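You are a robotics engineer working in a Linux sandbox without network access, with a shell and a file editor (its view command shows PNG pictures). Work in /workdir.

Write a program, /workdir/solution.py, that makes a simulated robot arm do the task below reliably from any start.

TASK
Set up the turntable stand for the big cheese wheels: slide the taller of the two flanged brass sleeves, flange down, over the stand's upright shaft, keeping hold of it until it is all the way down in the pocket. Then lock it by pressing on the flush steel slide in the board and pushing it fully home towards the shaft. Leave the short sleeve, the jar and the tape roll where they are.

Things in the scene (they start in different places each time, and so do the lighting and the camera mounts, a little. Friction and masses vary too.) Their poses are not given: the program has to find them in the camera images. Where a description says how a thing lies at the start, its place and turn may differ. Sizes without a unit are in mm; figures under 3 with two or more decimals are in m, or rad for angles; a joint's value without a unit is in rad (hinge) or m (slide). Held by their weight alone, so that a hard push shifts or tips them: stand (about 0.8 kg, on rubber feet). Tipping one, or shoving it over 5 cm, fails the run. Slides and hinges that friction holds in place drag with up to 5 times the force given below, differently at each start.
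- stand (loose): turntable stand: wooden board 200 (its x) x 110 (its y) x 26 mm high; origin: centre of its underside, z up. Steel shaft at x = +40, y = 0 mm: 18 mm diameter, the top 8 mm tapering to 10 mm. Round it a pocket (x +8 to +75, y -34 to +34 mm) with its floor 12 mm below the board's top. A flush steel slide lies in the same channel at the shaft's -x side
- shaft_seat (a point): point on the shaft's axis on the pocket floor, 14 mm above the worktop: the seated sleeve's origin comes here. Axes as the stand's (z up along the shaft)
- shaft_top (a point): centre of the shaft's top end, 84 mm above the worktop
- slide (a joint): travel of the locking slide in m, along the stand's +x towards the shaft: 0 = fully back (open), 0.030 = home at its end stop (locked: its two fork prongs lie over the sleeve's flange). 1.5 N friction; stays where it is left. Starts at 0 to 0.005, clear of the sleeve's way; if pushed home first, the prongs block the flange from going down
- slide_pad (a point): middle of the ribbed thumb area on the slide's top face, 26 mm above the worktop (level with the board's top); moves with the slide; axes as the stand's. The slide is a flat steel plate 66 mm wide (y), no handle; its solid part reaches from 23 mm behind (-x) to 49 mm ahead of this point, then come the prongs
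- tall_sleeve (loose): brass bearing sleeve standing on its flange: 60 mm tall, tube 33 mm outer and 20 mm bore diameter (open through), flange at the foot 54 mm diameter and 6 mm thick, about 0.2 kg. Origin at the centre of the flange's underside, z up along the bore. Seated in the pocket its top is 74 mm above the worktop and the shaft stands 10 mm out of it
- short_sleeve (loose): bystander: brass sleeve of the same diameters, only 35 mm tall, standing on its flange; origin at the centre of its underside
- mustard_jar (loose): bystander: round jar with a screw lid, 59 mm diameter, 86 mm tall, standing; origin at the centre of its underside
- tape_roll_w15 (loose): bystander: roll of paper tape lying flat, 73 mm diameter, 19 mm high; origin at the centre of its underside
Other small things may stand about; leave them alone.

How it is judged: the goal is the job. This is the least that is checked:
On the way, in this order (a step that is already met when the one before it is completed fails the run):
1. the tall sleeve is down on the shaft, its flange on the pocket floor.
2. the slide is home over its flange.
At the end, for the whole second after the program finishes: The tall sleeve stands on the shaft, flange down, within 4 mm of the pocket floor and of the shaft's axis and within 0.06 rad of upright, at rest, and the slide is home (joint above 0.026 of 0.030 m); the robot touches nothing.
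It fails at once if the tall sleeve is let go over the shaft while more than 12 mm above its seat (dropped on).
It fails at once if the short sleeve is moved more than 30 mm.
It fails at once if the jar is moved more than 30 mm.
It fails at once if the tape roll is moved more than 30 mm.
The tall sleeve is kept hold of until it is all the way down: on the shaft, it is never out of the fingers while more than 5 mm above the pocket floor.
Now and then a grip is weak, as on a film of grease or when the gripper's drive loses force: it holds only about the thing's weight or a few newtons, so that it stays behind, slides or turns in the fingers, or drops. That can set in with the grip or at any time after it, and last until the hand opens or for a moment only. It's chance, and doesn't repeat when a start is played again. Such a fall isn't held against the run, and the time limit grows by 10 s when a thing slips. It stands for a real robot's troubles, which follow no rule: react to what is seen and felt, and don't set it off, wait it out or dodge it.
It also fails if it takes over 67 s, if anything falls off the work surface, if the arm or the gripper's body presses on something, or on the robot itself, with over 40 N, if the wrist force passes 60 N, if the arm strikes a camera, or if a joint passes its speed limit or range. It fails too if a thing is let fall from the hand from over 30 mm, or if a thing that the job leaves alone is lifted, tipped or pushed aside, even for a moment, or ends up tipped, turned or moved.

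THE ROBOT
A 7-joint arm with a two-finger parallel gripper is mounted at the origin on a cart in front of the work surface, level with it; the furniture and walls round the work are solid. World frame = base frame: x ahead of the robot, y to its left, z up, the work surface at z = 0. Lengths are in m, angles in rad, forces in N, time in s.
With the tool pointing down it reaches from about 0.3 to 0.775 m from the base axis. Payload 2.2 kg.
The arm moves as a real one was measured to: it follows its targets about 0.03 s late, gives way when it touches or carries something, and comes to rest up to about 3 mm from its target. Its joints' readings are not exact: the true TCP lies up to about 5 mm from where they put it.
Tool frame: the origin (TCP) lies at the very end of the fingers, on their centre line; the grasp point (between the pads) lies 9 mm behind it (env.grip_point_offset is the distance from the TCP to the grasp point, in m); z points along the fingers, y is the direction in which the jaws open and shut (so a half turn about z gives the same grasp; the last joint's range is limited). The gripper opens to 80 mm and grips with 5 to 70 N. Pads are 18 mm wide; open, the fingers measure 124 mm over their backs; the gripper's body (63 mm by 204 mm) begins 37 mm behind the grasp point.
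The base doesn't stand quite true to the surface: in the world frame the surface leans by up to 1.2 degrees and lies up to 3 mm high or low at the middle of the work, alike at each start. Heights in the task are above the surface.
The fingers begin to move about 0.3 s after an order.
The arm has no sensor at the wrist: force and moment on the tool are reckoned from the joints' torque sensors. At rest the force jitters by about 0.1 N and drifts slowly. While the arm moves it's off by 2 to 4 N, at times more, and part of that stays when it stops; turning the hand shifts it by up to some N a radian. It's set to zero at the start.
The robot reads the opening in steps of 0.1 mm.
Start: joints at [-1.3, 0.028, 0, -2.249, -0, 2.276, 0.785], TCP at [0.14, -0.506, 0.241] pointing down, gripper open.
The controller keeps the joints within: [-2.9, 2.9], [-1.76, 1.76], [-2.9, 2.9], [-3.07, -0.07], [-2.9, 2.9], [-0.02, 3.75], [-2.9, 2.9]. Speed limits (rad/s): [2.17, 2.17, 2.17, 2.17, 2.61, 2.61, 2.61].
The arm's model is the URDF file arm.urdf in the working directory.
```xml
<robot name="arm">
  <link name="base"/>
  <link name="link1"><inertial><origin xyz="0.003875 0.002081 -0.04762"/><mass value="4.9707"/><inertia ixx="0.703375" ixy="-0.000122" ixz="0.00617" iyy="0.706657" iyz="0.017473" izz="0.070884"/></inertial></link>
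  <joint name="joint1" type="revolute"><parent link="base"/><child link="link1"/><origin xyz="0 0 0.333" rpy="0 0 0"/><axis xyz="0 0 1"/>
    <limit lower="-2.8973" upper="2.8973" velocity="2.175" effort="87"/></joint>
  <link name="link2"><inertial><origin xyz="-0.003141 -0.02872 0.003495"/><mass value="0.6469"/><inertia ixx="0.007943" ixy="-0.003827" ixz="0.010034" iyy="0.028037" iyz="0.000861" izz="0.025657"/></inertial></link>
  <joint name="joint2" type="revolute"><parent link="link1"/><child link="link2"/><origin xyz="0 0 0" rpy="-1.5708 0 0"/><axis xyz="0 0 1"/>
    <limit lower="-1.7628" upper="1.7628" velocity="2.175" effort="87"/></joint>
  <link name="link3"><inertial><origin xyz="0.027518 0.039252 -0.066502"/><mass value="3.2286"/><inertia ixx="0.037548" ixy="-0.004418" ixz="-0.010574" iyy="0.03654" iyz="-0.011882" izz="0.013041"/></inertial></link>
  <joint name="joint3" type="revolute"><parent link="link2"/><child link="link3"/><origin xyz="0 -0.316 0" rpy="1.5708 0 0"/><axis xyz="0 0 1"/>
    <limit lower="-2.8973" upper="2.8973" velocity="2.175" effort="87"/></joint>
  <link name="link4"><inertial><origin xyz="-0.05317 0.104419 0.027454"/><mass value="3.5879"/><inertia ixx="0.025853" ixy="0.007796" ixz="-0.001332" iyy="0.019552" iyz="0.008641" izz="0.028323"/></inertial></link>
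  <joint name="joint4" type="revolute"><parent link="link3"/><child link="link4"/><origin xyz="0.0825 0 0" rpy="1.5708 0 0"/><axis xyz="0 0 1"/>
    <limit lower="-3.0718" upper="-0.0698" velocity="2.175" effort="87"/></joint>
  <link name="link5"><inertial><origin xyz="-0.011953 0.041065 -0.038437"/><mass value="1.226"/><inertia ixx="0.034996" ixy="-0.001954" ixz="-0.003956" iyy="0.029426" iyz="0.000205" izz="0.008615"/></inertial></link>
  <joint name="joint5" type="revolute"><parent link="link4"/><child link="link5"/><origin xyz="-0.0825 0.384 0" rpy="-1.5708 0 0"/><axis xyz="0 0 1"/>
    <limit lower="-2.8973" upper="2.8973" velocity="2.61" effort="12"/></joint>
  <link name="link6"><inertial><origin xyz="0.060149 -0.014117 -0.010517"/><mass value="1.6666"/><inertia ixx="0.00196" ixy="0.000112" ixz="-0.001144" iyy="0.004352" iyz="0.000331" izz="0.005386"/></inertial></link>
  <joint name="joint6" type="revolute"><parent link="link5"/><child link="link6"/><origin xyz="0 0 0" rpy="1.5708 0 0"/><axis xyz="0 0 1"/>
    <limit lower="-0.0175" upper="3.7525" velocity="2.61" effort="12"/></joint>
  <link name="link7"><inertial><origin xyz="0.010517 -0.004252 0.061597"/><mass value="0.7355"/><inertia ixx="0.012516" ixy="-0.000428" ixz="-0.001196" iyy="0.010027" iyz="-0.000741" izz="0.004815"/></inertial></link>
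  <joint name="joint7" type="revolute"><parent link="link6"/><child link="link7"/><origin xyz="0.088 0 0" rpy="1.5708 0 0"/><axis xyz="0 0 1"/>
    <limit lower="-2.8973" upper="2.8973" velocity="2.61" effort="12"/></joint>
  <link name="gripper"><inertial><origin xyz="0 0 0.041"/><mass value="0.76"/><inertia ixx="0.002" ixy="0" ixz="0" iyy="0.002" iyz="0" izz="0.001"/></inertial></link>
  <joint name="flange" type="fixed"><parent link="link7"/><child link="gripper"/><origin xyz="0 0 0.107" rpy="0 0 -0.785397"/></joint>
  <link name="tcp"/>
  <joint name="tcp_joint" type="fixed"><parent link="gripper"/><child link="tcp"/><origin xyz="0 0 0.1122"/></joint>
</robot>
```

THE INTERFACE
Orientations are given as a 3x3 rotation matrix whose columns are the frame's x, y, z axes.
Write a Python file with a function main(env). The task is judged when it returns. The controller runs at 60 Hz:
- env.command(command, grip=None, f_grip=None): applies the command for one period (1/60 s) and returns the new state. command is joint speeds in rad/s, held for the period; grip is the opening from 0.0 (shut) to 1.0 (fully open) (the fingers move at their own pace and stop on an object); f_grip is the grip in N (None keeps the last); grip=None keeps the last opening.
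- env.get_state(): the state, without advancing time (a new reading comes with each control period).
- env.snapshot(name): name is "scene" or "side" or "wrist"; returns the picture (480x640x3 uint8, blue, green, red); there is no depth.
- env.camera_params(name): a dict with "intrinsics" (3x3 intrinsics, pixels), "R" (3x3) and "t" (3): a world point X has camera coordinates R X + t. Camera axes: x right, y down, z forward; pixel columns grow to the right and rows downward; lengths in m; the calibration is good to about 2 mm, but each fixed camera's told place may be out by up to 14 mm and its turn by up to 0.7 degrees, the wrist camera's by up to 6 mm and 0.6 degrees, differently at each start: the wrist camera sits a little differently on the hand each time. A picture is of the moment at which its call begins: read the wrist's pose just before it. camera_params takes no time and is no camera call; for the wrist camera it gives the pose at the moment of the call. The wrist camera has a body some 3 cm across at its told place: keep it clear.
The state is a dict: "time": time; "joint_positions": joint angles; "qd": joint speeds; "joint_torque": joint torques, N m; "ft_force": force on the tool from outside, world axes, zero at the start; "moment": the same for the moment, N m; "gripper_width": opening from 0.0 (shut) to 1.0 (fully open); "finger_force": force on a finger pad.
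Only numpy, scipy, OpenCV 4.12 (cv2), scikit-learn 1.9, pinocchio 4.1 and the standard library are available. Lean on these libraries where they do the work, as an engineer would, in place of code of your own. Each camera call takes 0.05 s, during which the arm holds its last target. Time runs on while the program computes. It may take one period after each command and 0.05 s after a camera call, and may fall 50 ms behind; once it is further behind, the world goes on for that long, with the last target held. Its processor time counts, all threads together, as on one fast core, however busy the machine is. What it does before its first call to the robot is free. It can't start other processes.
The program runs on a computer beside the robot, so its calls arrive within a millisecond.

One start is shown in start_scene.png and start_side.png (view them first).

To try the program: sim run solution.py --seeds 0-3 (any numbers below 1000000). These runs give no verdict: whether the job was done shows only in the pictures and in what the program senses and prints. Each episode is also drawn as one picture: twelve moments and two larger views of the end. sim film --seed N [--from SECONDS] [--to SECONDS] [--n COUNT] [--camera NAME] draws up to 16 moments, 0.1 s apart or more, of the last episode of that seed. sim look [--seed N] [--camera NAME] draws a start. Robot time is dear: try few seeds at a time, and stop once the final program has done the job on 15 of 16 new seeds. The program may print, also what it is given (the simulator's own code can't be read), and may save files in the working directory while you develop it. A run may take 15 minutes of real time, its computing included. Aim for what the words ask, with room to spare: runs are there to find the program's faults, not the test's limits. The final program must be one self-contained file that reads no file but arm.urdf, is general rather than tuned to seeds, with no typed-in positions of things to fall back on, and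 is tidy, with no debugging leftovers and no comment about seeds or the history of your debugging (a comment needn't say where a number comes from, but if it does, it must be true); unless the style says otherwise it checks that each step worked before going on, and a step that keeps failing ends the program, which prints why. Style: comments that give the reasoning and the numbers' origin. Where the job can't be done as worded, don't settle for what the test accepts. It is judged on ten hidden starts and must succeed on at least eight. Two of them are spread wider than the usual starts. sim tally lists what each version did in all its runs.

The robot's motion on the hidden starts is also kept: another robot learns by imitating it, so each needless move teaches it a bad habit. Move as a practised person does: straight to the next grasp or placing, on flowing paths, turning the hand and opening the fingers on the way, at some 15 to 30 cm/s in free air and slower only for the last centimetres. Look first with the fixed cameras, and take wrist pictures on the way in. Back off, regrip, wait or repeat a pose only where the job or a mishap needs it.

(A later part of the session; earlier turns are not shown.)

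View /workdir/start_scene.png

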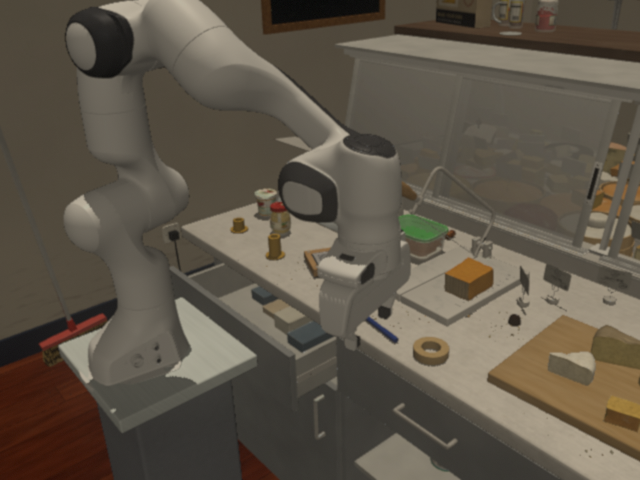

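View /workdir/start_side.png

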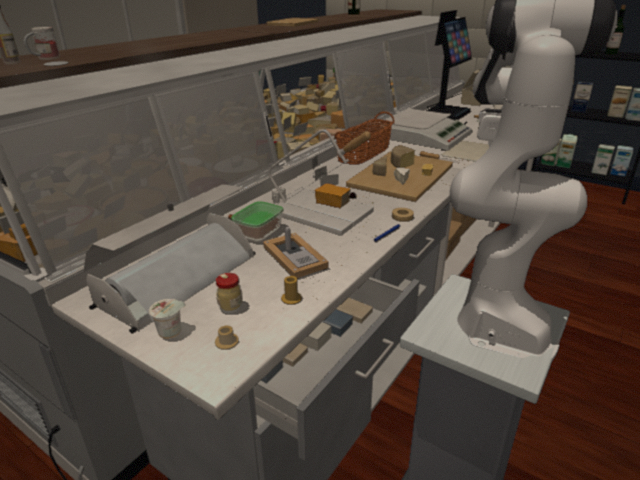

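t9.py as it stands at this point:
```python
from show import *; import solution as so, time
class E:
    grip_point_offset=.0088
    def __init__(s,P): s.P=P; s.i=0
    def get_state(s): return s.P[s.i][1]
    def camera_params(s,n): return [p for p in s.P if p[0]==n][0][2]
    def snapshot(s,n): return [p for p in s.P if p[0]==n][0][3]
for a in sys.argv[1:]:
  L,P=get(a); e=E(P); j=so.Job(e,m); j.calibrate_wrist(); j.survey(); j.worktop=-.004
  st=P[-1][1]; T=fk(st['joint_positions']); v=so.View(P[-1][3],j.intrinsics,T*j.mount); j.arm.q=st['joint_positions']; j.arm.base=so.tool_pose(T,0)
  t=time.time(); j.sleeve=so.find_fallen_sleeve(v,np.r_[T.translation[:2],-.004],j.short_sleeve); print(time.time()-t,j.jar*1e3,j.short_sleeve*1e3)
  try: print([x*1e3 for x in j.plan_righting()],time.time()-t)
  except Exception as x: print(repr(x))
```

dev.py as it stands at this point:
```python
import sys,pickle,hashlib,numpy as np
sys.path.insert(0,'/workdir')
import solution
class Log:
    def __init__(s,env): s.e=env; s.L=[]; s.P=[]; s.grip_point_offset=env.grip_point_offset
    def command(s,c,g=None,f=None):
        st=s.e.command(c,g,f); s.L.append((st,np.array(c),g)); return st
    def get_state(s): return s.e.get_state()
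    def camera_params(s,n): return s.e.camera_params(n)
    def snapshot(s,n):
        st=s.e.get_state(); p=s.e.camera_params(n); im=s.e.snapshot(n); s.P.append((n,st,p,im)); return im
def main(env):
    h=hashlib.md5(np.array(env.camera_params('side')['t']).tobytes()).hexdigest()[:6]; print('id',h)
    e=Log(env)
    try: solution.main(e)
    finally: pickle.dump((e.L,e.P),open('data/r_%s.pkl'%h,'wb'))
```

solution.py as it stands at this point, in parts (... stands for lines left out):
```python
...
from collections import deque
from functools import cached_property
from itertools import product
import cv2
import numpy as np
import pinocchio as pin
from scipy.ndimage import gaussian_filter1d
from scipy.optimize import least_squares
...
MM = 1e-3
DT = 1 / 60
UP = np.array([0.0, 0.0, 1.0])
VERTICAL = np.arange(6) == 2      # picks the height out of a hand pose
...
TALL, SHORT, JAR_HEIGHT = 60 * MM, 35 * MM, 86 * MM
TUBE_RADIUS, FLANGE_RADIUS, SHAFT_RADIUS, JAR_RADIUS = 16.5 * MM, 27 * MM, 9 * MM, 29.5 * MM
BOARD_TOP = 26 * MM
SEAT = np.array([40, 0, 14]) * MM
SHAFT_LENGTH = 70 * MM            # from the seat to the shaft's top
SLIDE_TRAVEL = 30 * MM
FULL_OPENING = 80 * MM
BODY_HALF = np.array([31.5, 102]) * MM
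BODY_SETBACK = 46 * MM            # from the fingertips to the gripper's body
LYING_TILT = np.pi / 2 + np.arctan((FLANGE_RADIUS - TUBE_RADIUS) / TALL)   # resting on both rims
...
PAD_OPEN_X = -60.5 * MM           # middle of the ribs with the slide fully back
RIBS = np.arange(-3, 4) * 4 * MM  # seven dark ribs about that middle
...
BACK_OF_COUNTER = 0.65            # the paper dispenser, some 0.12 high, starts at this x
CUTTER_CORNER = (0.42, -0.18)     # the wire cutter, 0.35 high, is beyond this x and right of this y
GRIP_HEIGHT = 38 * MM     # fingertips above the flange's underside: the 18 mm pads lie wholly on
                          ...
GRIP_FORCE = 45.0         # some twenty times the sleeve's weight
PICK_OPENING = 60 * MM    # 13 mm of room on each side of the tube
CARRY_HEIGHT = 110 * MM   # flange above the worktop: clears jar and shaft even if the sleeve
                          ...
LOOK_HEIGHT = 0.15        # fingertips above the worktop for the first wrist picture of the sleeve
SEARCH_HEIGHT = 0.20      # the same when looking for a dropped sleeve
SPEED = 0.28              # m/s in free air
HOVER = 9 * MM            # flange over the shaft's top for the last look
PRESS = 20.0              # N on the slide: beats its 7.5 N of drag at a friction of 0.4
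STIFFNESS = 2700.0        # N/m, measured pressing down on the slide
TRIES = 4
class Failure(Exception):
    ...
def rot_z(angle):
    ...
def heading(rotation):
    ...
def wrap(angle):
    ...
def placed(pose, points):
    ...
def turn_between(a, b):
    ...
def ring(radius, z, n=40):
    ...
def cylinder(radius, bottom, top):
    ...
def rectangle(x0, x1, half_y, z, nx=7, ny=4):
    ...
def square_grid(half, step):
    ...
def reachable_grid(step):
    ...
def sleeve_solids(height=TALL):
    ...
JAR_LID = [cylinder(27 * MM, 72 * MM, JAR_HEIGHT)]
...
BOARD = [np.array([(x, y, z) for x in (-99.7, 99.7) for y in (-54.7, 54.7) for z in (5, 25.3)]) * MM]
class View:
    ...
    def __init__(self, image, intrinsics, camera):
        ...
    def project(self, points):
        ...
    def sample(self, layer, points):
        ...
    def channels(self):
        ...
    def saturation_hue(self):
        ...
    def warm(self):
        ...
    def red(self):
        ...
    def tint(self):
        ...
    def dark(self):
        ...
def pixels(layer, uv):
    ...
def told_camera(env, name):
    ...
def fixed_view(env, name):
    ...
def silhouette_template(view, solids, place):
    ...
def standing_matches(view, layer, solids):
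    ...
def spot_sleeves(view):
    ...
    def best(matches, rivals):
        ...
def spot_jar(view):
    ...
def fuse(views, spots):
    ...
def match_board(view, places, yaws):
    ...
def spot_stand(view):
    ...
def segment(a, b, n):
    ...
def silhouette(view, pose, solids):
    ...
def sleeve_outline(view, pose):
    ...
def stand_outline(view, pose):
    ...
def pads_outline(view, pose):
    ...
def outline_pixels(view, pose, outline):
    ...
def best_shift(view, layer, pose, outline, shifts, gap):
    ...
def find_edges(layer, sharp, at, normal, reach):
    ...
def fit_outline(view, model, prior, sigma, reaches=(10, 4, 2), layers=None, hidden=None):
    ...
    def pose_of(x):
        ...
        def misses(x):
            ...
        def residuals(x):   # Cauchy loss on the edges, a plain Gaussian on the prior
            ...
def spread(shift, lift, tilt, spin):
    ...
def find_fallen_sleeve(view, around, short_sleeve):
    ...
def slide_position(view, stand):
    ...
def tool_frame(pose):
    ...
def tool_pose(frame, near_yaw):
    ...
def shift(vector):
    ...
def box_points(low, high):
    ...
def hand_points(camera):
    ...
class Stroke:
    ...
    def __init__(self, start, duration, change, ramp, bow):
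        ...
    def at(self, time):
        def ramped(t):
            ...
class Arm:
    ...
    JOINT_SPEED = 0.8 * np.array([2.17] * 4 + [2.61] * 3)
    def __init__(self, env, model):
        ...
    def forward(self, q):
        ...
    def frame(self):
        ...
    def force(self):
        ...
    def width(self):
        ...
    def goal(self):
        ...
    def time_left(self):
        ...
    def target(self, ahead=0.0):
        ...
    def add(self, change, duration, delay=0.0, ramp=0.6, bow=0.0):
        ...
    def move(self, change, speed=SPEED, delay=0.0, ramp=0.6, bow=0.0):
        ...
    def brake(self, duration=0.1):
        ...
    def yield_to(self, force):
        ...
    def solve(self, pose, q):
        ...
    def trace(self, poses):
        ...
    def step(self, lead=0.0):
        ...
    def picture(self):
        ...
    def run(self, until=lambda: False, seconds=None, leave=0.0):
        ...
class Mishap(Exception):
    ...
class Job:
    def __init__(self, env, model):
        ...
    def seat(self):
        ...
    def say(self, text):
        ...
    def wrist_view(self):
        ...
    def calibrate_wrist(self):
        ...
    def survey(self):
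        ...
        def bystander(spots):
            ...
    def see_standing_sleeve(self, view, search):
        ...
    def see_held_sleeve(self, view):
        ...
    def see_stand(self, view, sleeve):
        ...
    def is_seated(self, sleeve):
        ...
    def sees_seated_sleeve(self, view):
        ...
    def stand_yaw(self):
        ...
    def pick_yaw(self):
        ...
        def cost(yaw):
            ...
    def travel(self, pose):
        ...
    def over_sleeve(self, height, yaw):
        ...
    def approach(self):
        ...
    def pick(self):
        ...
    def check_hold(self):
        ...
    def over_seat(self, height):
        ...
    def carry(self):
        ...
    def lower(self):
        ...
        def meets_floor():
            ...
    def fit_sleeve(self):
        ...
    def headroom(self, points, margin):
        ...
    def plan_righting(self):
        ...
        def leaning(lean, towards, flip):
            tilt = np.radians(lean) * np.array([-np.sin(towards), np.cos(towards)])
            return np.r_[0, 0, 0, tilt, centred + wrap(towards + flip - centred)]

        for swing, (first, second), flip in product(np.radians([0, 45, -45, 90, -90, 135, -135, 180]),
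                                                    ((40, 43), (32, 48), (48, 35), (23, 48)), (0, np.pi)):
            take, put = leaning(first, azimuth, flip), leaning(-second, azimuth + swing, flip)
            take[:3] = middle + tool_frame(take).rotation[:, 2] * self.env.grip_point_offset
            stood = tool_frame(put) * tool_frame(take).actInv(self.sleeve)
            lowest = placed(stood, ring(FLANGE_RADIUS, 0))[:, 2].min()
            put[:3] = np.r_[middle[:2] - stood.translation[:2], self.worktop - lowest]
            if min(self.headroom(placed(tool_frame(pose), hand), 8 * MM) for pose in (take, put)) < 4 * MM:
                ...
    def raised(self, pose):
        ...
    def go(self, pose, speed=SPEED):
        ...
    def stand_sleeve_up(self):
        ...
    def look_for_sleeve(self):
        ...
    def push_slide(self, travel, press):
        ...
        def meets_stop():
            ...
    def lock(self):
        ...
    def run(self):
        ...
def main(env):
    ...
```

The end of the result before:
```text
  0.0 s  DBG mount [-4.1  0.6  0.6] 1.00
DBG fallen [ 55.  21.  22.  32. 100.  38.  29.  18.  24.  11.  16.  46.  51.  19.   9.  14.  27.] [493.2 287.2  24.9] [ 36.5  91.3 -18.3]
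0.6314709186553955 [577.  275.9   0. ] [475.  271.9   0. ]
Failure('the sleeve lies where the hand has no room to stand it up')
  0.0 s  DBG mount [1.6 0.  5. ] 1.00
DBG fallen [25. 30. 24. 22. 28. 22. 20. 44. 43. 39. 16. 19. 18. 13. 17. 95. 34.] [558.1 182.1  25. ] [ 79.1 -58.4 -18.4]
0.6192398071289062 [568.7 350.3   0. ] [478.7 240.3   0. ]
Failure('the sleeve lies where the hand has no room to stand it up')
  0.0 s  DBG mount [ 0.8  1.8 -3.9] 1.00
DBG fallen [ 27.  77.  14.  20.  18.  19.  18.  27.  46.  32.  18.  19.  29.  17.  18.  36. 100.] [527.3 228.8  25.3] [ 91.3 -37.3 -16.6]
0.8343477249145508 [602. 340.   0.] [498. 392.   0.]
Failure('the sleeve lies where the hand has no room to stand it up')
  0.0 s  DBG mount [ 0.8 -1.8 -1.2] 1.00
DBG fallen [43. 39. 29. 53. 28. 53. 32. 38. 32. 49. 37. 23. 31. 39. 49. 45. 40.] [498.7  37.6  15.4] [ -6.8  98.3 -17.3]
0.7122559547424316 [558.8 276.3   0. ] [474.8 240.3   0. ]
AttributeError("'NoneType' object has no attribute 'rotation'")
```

```bash
cd /workdir; cp solution.py /tmp/s.py; python - <<'E'
s=open('solution.py').read()
s=s.replace("            if min(self.headroom(placed(tool_frame(pose), hand), 8","            w=self.arm.trace([self.raised(take), take, self.raised(take), self.raised(put), put]); print(round(swing,1),first,second,round(flip),[round(1e3*self.headroom(placed(tool_frame(pose), hand), 8 * MM)) for pose in (take,put)],self.arm.trace([self.raised(take), take]) is not None,None if w is None else round(1e3*self.headroom(w,.07)))\n            if min(self.headroom(placed(tool_frame(pose), hand), 8")
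open('solution.py','w').write(s)
E
python t9.py 4 > /tmp/a; python t9.py 6 >/tmp/b; python t9.py 2 > /tmp/c; paste /tmp/a /tmp/b /tmp/c | tail -n +4; cp /tmp/s.py solution.py
```

```text
0.0 40 43 0 [-97, -41] True None	0.0 40 43 0 [-104, -29] True None	0.0 40 43 0 [-77, -37] True 212
0.0 40 43 3 [-90, -41] True 111	0.0 40 43 3 [-89, -29] True 114	0.0 40 43 3 [-77, -37] True None
0.0 32 48 0 [-83, -42] True None	0.0 32 48 0 [-88, -32] True None	0.0 32 48 0 [-72, -39] True 208
0.0 32 48 3 [-83, -42] True 119	0.0 32 48 3 [-82, -32] True 122	0.0 32 48 3 [-72, -39] True None
0.0 48 35 0 [-113, -39] True None	0.0 48 35 0 [-118, -23] True None	0.0 48 35 0 [-77, -45] True 212
0.0 48 35 3 [-97, -39] True 98	0.0 48 35 3 [-95, -23] True 101	0.0 48 35 3 [-77, -45] True None
0.0 23 48 0 [-76, -73] True None	0.0 23 48 0 [-72, -38] True None	0.0 23 48 0 [-72, -38] True 209
0.0 23 48 3 [-76, -73] True 203	0.0 23 48 3 [-65, -38] True 215	0.0 23 48 3 [-72, -38] True None
0.8 40 43 0 [-97, 32] True None	0.8 40 43 0 [-104, 24] True None	0.8 40 43 0 [-77, -36] True 206
0.8 40 43 3 [-90, 32] True None	0.8 40 43 3 [-89, 6] True None	0.8 40 43 3 [-77, -54] True 209
0.8 32 48 0 [-83, 28] True None	0.8 32 48 0 [-88, 20] True None	0.8 32 48 0 [-72, -39] True 200
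0.8 32 48 3 [-83, 28] True None	0.8 32 48 3 [-82, -3] True None	0.8 32 48 3 [-72, -63] True 202
0.8 48 35 0 [-113, 32] True 100	0.8 48 35 0 [-118, 31] True 103	0.8 48 35 0 [-77, -29] True 213
0.8 48 35 3 [-97, 32] True 98	0.8 48 35 3 [-95, 21] True 101	0.8 48 35 3 [-77, -38] True 216
0.8 23 48 0 [-76, 34] True None	0.8 23 48 0 [-72, 22] True None	0.8 23 48 0 [-72, -31] True 201
0.8 23 48 3 [-76, 31] True None	0.8 23 48 3 [-65, 6] True None	0.8 23 48 3 [-72, -62] True 203
-0.8 40 43 0 [-97, -70] True None	-0.8 40 43 0 [-104, -63] True None	-0.8 40 43 0 [-77, -48] True None
-0.8 40 43 3 [-90, -70] True 111	-0.8 40 43 3 [-89, -63] True 114	-0.8 40 43 3 [-77, -48] True None
-0.8 32 48 0 [-83, -73] True None	-0.8 32 48 0 [-88, -74] True None	-0.8 32 48 0 [-72, -47] True None
-0.8 32 48 3 [-83, -73] True 119	-0.8 32 48 3 [-82, -74] True 122	-0.8 32 48 3 [-72, -47] True None
-0.8 48 35 0 [-113, -63] True None	-0.8 48 35 0 [-118, -63] True None	-0.8 48 35 0 [-77, -49] True 159
-0.8 48 35 3 [-97, -63] True 98	-0.8 48 35 3 [-95, -63] True 101	-0.8 48 35 3 [-77, -49] True 161
-0.8 23 48 0 [-76, -73] True None	-0.8 23 48 0 [-72, -72] True None	-0.8 23 48 0 [-72, -52] True None
-0.8 23 48 3 [-76, -73] True 202	-0.8 23 48 3 [-65, -72] True 220	-0.8 23 48 3 [-72, -52] True None
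1.6 40 43 0 [-97, -76] True 112	1.6 40 43 0 [-104, -70] True 115	1.6 40 43 0 [-77, -20] True 162
1.6 40 43 3 [-90, -76] True None	1.6 40 43 3 [-89, -70] True 114	1.6 40 43 3 [-77, -54] True 166
1.6 32 48 0 [-83, -74] True 120	1.6 32 48 0 [-88, -74] True 123	1.6 32 48 0 [-72, -25] True 155
1.6 32 48 3 [-83, -74] True None	1.6 32 48 3 [-82, -74] True 122	1.6 32 48 3 [-72, -63] True 158
1.6 48 35 0 [-113, -78] True 100	1.6 48 35 0 [-118, -63] True 103	1.6 48 35 0 [-77, -12] True 172
1.6 48 35 3 [-97, -78] True None	1.6 48 35 3 [-95, -63] True 101	1.6 48 35 3 [-77, -38] True 175
1.6 23 48 0 [-76, -80] True 216	1.6 23 48 0 [-72, -72] True 214	1.6 23 48 0 [-72, -24] True 156
1.6 23 48 3 [-76, -80] True None	1.6 23 48 3 [-65, -72] True 213	1.6 23 48 3 [-72, -62] True 159
-1.6 40 43 0 [-97, -70] True 112	-1.6 40 43 0 [-104, -70] True None	-1.6 40 43 0 [-77, -3] True None
-1.6 40 43 3 [-90, -81] True 111	-1.6 40 43 3 [-89, -70] True 114	-1.6 40 43 3 [-77, -3] True 207
-1.6 32 48 0 [-83, -73] True 120	-1.6 32 48 0 [-88, -74] True None	-1.6 32 48 0 [-72, -3] True None
-1.6 32 48 3 [-83, -90] True 119	-1.6 32 48 3 [-82, -74] True 122	-1.6 32 48 3 [-72, -3] True 203
-1.6 48 35 0 [-113, -63] True 100	-1.6 48 35 0 [-118, -63] True None	-1.6 48 35 0 [-77, -3] True None
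-1.6 48 35 3 [-97, -65] True 98	-1.6 48 35 3 [-95, -63] True 101	-1.6 48 35 3 [-77, -3] True 210
-1.6 23 48 0 [-76, -72] True 129	-1.6 23 48 0 [-72, -72] True None	-1.6 23 48 0 [-72, -1] True None
-1.6 23 48 3 [-76, -89] True 126	-1.6 23 48 3 [-65, -72] True 158	-1.6 23 48 3 [-72, -1] True 204
2.4 40 43 0 [-97, -70] True 112	2.4 40 43 0 [-104, -70] True 115	2.4 40 43 0 [-77, -36] True 171
2.4 40 43 3 [-90, -70] True 111	2.4 40 43 3 [-89, -70] True 114	2.4 40 43 3 [-77, -36] True 172
2.4 32 48 0 [-83, -73] True 120	2.4 32 48 0 [-88, -74] True 123	2.4 32 48 0 [-72, -39] True 130
2.4 32 48 3 [-83, -73] True 119	2.4 32 48 3 [-82, -74] True 122	2.4 32 48 3 [-72, -39] True 131
2.4 48 35 0 [-113, -63] True 100	2.4 48 35 0 [-118, -63] True 103	2.4 48 35 0 [-77, -29] True 180
2.4 48 35 3 [-97, -63] True 98	2.4 48 35 3 [-95, -63] True 101	2.4 48 35 3 [-77, -29] True 181
2.4 23 48 0 [-76, -72] True 151	2.4 23 48 0 [-72, -72] True 152	2.4 23 48 0 [-72, -38] True 132
2.4 23 48 3 [-76, -72] True 154	2.4 23 48 3 [-65, -72] True 155	2.4 23 48 3 [-72, -38] True 132
-2.4 40 43 0 [-97, -62] True 112	-2.4 40 43 0 [-104, -62] True 115	-2.4 40 43 0 [-77, -3] True None
-2.4 40 43 3 [-90, -81] True 111	-2.4 40 43 3 [-89, -88] True 114	-2.4 40 43 3 [-77, -3] True 237
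-2.4 32 48 0 [-83, -66] True 120	-2.4 32 48 0 [-88, -60] True 123	-2.4 32 48 0 [-72, -3] True None
-2.4 32 48 3 [-83, -90] True 119	-2.4 32 48 3 [-82, -97] True 122	-2.4 32 48 3 [-72, -3] True 237
-2.4 48 35 0 [-113, -55] True 100	-2.4 48 35 0 [-118, -46] True 103	-2.4 48 35 0 [-77, -3] True None
-2.4 48 35 3 [-97, -65] True 98	-2.4 48 35 3 [-95, -73] True 101	-2.4 48 35 3 [-77, -3] True 217
-2.4 23 48 0 [-76, -58] True 132	-2.4 23 48 0 [-72, -58] True 132	-2.4 23 48 0 [-72, -1] True None
-2.4 23 48 3 [-76, -89] True 132	-2.4 23 48 3 [-65, -88] True 132	-2.4 23 48 3 [-72, -1] True 213
3.1 40 43 0 [-97, -70] True 112	3.1 40 43 0 [-104, -62] True 115	3.1 40 43 0 [-77, -54] True 236
3.1 40 43 3 [-90, -81] True 111	3.1 40 43 3 [-89, -88] True 114	3.1 40 43 3 [-77, -54] True 237
3.1 32 48 0 [-83, -73] True 120	3.1 32 48 0 [-88, -60] True 123	3.1 32 48 0 [-72, -54] True 244
3.1 32 48 3 [-83, -90] True 119	3.1 32 48 3 [-82, -97] True 122	3.1 32 48 3 [-72, -54] True 245
3.1 48 35 0 [-113, -63] True 100	3.1 48 35 0 [-118, -46] True 103	3.1 48 35 0 [-77, -54] True 224
3.1 48 35 3 [-97, -65] True 98	3.1 48 35 3 [-95, -73] True 101	3.1 48 35 3 [-77, -54] True 225
3.1 23 48 0 [-76, -72] True 122	3.1 23 48 0 [-72, -58] True 124	3.1 23 48 0 [-72, -52] True 213
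3.1 23 48 3 [-76, -89] True 125	3.1 23 48 3 [-65, -95] True 127	3.1 23 48 3 [-72, -52] True 213
Failure('the sleeve lies where the hand has no room to stand it up')	Failure('the sleeve lies where the hand has no room to stand it up')	Failure('the sleeve lies where the hand has no room to stand it up')
```

```bash
cd /workdir; sim run dev.py --seeds 100-115 > /tmp/o.txt; grep -vE 'drawn|printed|DBG (mount|sleeve|stand|corr|seated|touch|seat )' /tmp/o.txt | sed 's/peaks (forces.*limit)//; s/of it while the program//' 
```

```text
seed 100: ran (14.5 s, 0.3 s  computed)
  : {'wrist_N': 25.18, 'joint_speed': 0.33}
    id c62dd4
      5.3 s  DBG grip 33.5 45.1
      6.8 s  DBG held [ 1.   0.1 33.8] [0. 0.] 0.81
      7.4 s  DBG held [ 1.1  0.2 33.9] [0.1 0. ] 0.87
      7.9 s  DBG held [ 1.   0.1 34.1] [0.1 0. ] 0.96
      9.7 s  DBG held [ 0.8  0.  33.7] [0.1 0. ] 0.81
     10.1 s  the sleeve is seated
     12.2 s  DBG stop 24.2 drag 1.6
     13.2 s  DBG slide 0.030000000000000023 True
     13.2 s  the slide is home
seed 101: ran (15.64 s, 0.46 s  computed)
  : {'wrist_N': 26.24, 'joint_speed': 0.37}
    id ab6055
      6.3 s  DBG grip 33.1 40.9
      8.4 s  DBG held [ 1.1  0.2 36.8] [0. 0.] 0.87
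      8.9 s  DBG held [ 1.2  0.2 36.9] [0. 0.] 0.87
     10.7 s  DBG held [ 1.2  0.1 36.4] [0.1 0. ] 0.96
     11.1 s  the sleeve is seated
     13.3 s  DBG stop 26.7 drag 1.2
     14.3 s  DBG slide 0.030000000000000023 True
     14.3 s  the slide is home
seed 102: ran (14.7 s, 0.27 s  computed)
  : {'wrist_N': 24.2, 'joint_speed': 0.34}
    id 7c037d
      5.6 s  DBG grip 33.3 45.2
      7.4 s  DBG held [ 0.7  0.  36.8] [ 0. -0.] 0.71
      7.9 s  DBG held [ 0.6  0.1 37. ] [ 0.  -0.1] 0.75
      9.7 s  DBG held [ 0.3  0.1 37.2] [ 0.  -0.1] 0.77
     10.1 s  the sleeve is seated
     12.4 s  DBG stop 29.9 drag 6.5
     13.3 s  DBG slide 0.030000000000000023 True
     13.3 s  the slide is home
seed 103: ran (14.26 s, 0.39 s  computed)
  : {'wrist_N': 24.56, 'joint_speed': 0.37}
    id 51385d
      5.3 s  DBG grip 33.1 35.1
      6.9 s  DBG held [ 0.9  0.5 36.9] [ 0. -0.] 0.85
      7.4 s  DBG held [ 1.   0.5 36.9] [-0.  -0.1] 0.87
      9.2 s  DBG held [ 1.   0.4 36.5] [-0.  -0.1] 0.89
      9.6 s  the sleeve is seated
     11.9 s  DBG stop 29.9 drag 4.9
     12.9 s  DBG slide 0.030250000000000023 True
     12.9 s  the slide is home
seed 104: ran (14.32 s, 0.27 s  computed)
  : {'wrist_N': 24.47, 'joint_speed': 0.33}
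    id fbe9c1
      5.5 s  DBG grip 33.6 45.1
      7.0 s  DBG held [ 0.5 -0.  37.4] [ 0. -0.] 0.79
      7.5 s  DBG held [ 0.5  0.  37.4] [ 0. -0.] 0.79
      9.3 s  DBG held [ 0.3 -0.1 37. ] [ 0.  -0.1] 0.83
      9.7 s  the sleeve is seated
     12.0 s  DBG stop 28.7 drag 5.0
     13.0 s  DBG slide 0.030000000000000023 True
     13.0 s  the slide is home
seed 105: ran (14.61 s, 0.41 s  computed)
  : {'wrist_N': 26.0, 'joint_speed': 0.36}
    id 17b34e
      5.7 s  DBG grip 33.3 45.2
      7.4 s  DBG held [ 0.6  0.3 35.8] [0. 0.] 0.80
      7.9 s  DBG held [ 0.5  0.3 36.3] [0. 0.] 0.84
      9.7 s  DBG held [ 0.6  0.2 35.8] [0.  0.1] 0.93
     10.1 s  the sleeve is seated
     12.3 s  DBG stop 26.6 drag 4.1
     13.3 s  DBG slide 0.030000000000000023 True
     13.3 s  the slide is home
seed 106: ran (14.31 s, 0.51 s  computed)
  : {'wrist_N': 24.68, 'joint_speed': 0.36}
    id 3032c4
      5.5 s  DBG grip 33.2 44.9
      7.0 s  DBG held [ 0.9  0.4 37.1] [0. 0.] 0.75
      7.5 s  DBG held [ 0.9  0.5 37.1] [ 0. -0.] 0.86
      9.3 s  DBG held [ 0.9  0.3 37. ] [0. 0.] 0.88
      9.7 s  the sleeve is seated
     12.0 s  DBG stop 28.5 drag 4.3
     13.0 s  DBG slide 0.030000000000000023 True
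     13.0 s  the slide is home
seed 107: ran (14.88 s, 0.42 s  computed)
  : {'wrist_N': 24.61, 'joint_speed': 0.36}
    id 257ece
      5.7 s  DBG grip 33.1 35.6
      7.5 s  DBG held [ 0.1  0.3 37.3] [0. 0.] 0.67
      8.0 s  DBG held [ 0.5  0.2 37. ] [0. 0.] 0.72
      9.9 s  DBG held [-0.3  0.1 35.8] [0.  0.1] 0.70
     10.3 s  the sleeve is seated
     12.6 s  DBG stop 26.3 drag 7.8
     13.5 s  DBG slide 0.030000000000000023 True
     13.5 s  the slide is home
seed 108: ran (15.6 s, 0.53 s  computed)
  : {'wrist_N': 26.47, 'joint_speed': 0.39}
    id 4f6559
      6.3 s  DBG grip 33.5 45.1
      8.3 s  DBG held [ 0.5  0.2 37.5] [ 0. -0.] 0.80
      8.8 s  DBG held [ 0.6  0.1 37.8] [0. 0.] 0.80
     10.6 s  DBG held [ 0.1  0.1 37.1] [0.  0.1] 0.93
     11.0 s  the sleeve is seated
     13.3 s  DBG stop 27.0 drag 5.9
     14.2 s  DBG slide 0.030000000000000023 True
     14.2 s  the slide is home
seed 109: ran (15.02 s, 0.54 s  computed)
  : {'wrist_N': 25.8, 'joint_speed': 0.35}
    id abaa2b
      5.8 s  DBG grip 32.1 45.0
      7.8 s  DBG held [ 0.2  0.5 40.9] [0. 0.] 0.74
      8.3 s  DBG held [ 0.3  0.4 40.9] [-0. -0.] 0.73
     10.0 s  DBG held [ 0.2  0.3 40.9] [0. 0.] 0.83
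     10.4 s  the sleeve is seated
     12.7 s  DBG stop 28.8 drag 4.1
     13.7 s  DBG slide 0.030000000000000023 True
     13.7 s  the slide is home
seed 110: ran (14.75 s, 0.2 s  computed)
  : {'wrist_N': 26.47, 'joint_speed': 0.35}
    id b8947a
      5.5 s  DBG grip 33.6 45.1
      7.5 s  DBG held [ 0.4  0.1 37.2] [0. 0.] 0.94
      8.1 s  DBG held [ 0.5  0.1 37.2] [ 0. -0.] 0.92
      9.8 s  DBG held [ 0.5  0.  36.9] [0.1 0. ] 1.00
     10.2 s  the sleeve is seated
     12.4 s  DBG stop 25.6 drag 5.8
     13.4 s  DBG slide 0.030000000000000023 True
     13.4 s  the slide is home
seed 111: ran (13.74 s, 0.46 s  computed)
  : {'wrist_N': 25.15, 'joint_speed': 0.41}
    id f5af32
      5.1 s  DBG grip 32.5 45.0
      6.4 s  DBG held [-0.3  0.2 37.8] [-0. -0.] 0.85
      6.9 s  DBG held [-0.5  0.3 38.1] [-0. -0.] 0.95
      8.7 s  DBG held [-0.6  0.3 37.9] [-0. -0.] 0.95
      9.2 s  the sleeve is seated
     11.4 s  DBG stop 27.6 drag 5.6
     12.4 s  DBG slide 0.030250000000000023 True
     12.4 s  the slide is home
seed 112: ran (14.47 s, 0.23 s  computed)
  : {'wrist_N': 25.43, 'joint_speed': 0.34}
    id 04597a
      5.2 s  DBG grip 33.6 45.1
      6.7 s  DBG held [ 0.8  0.1 33.8] [0. 0.] 0.70
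      7.2 s  DBG held [ 0.8  0.1 33.9] [0. 0.] 0.74
      7.7 s  DBG held [ 0.7  0.1 33.9] [0.1 0.1] 0.70
      9.5 s  DBG held [ 0.8  0.  33.6] [0.1 0.1] 0.76
      9.9 s  the sleeve is seated
     12.2 s  DBG stop 28.5 drag 4.5
     13.1 s  DBG slide 0.030000000000000023 True
     13.1 s  the slide is home
seed 113: ran (15.27 s, 0.28 s  computed)
  : {'wrist_N': 26.31, 'joint_speed': 0.34}
    id 82a4a2
      5.8 s  DBG grip 32.5 45.0
      7.9 s  DBG held [ 0.2  0.3 36.8] [-0.  -0.1] 0.78
      8.4 s  DBG held [ 0.4  0.3 36.6] [-0.  -0.1] 0.84
     10.2 s  DBG held [ 0.3  0.3 36.3] [-0.  -0.1] 0.91
     10.7 s  the sleeve is seated
     12.9 s  DBG stop 29.2 drag 6.6
     13.9 s  DBG slide 0.029750000000000023 True
     13.9 s  the slide is home
seed 114: ran (13.48 s, 0.27 s  computed)
  : {'wrist_N': 24.86, 'joint_speed': 0.35}
    id 884644
      5.1 s  DBG grip 33.2 44.9
      6.2 s  DBG held [ 0.5  0.2 36.4] [ 0. -0.] 0.75
      6.8 s  DBG held [ 0.5  0.3 36.4] [ 0. -0.] 0.84
      8.6 s  DBG held [-0.   0.2 36.7] [ 0. -0.] 0.82
      9.0 s  the sleeve is seated
     11.2 s  DBG stop 25.9 drag 5.1
     12.1 s  DBG slide 0.030000000000000023 True
     12.1 s  the slide is home
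seed 115: ran (14.26 s, 0.46 s  computed)
  : {'wrist_N': 25.66, 'joint_speed': 0.35}
    id 04b6c5
      5.7 s  DBG grip 32.2 45.0
      7.0 s  DBG held [ 0.   0.4 37. ] [-0.  0.] 0.72
      7.5 s  DBG held [ 0.4  0.2 36.6] [-0.  0.] 0.67
      9.3 s  DBG held [ 0.   0.1 36.6] [0.  0.1] 0.74
      9.7 s  the sleeve is seated
     11.9 s  DBG stop 27.6 drag 4.8
     12.9 s  DBG slide 0.029750000000000023 True
     12.9 s  the slide is home
16 run
```

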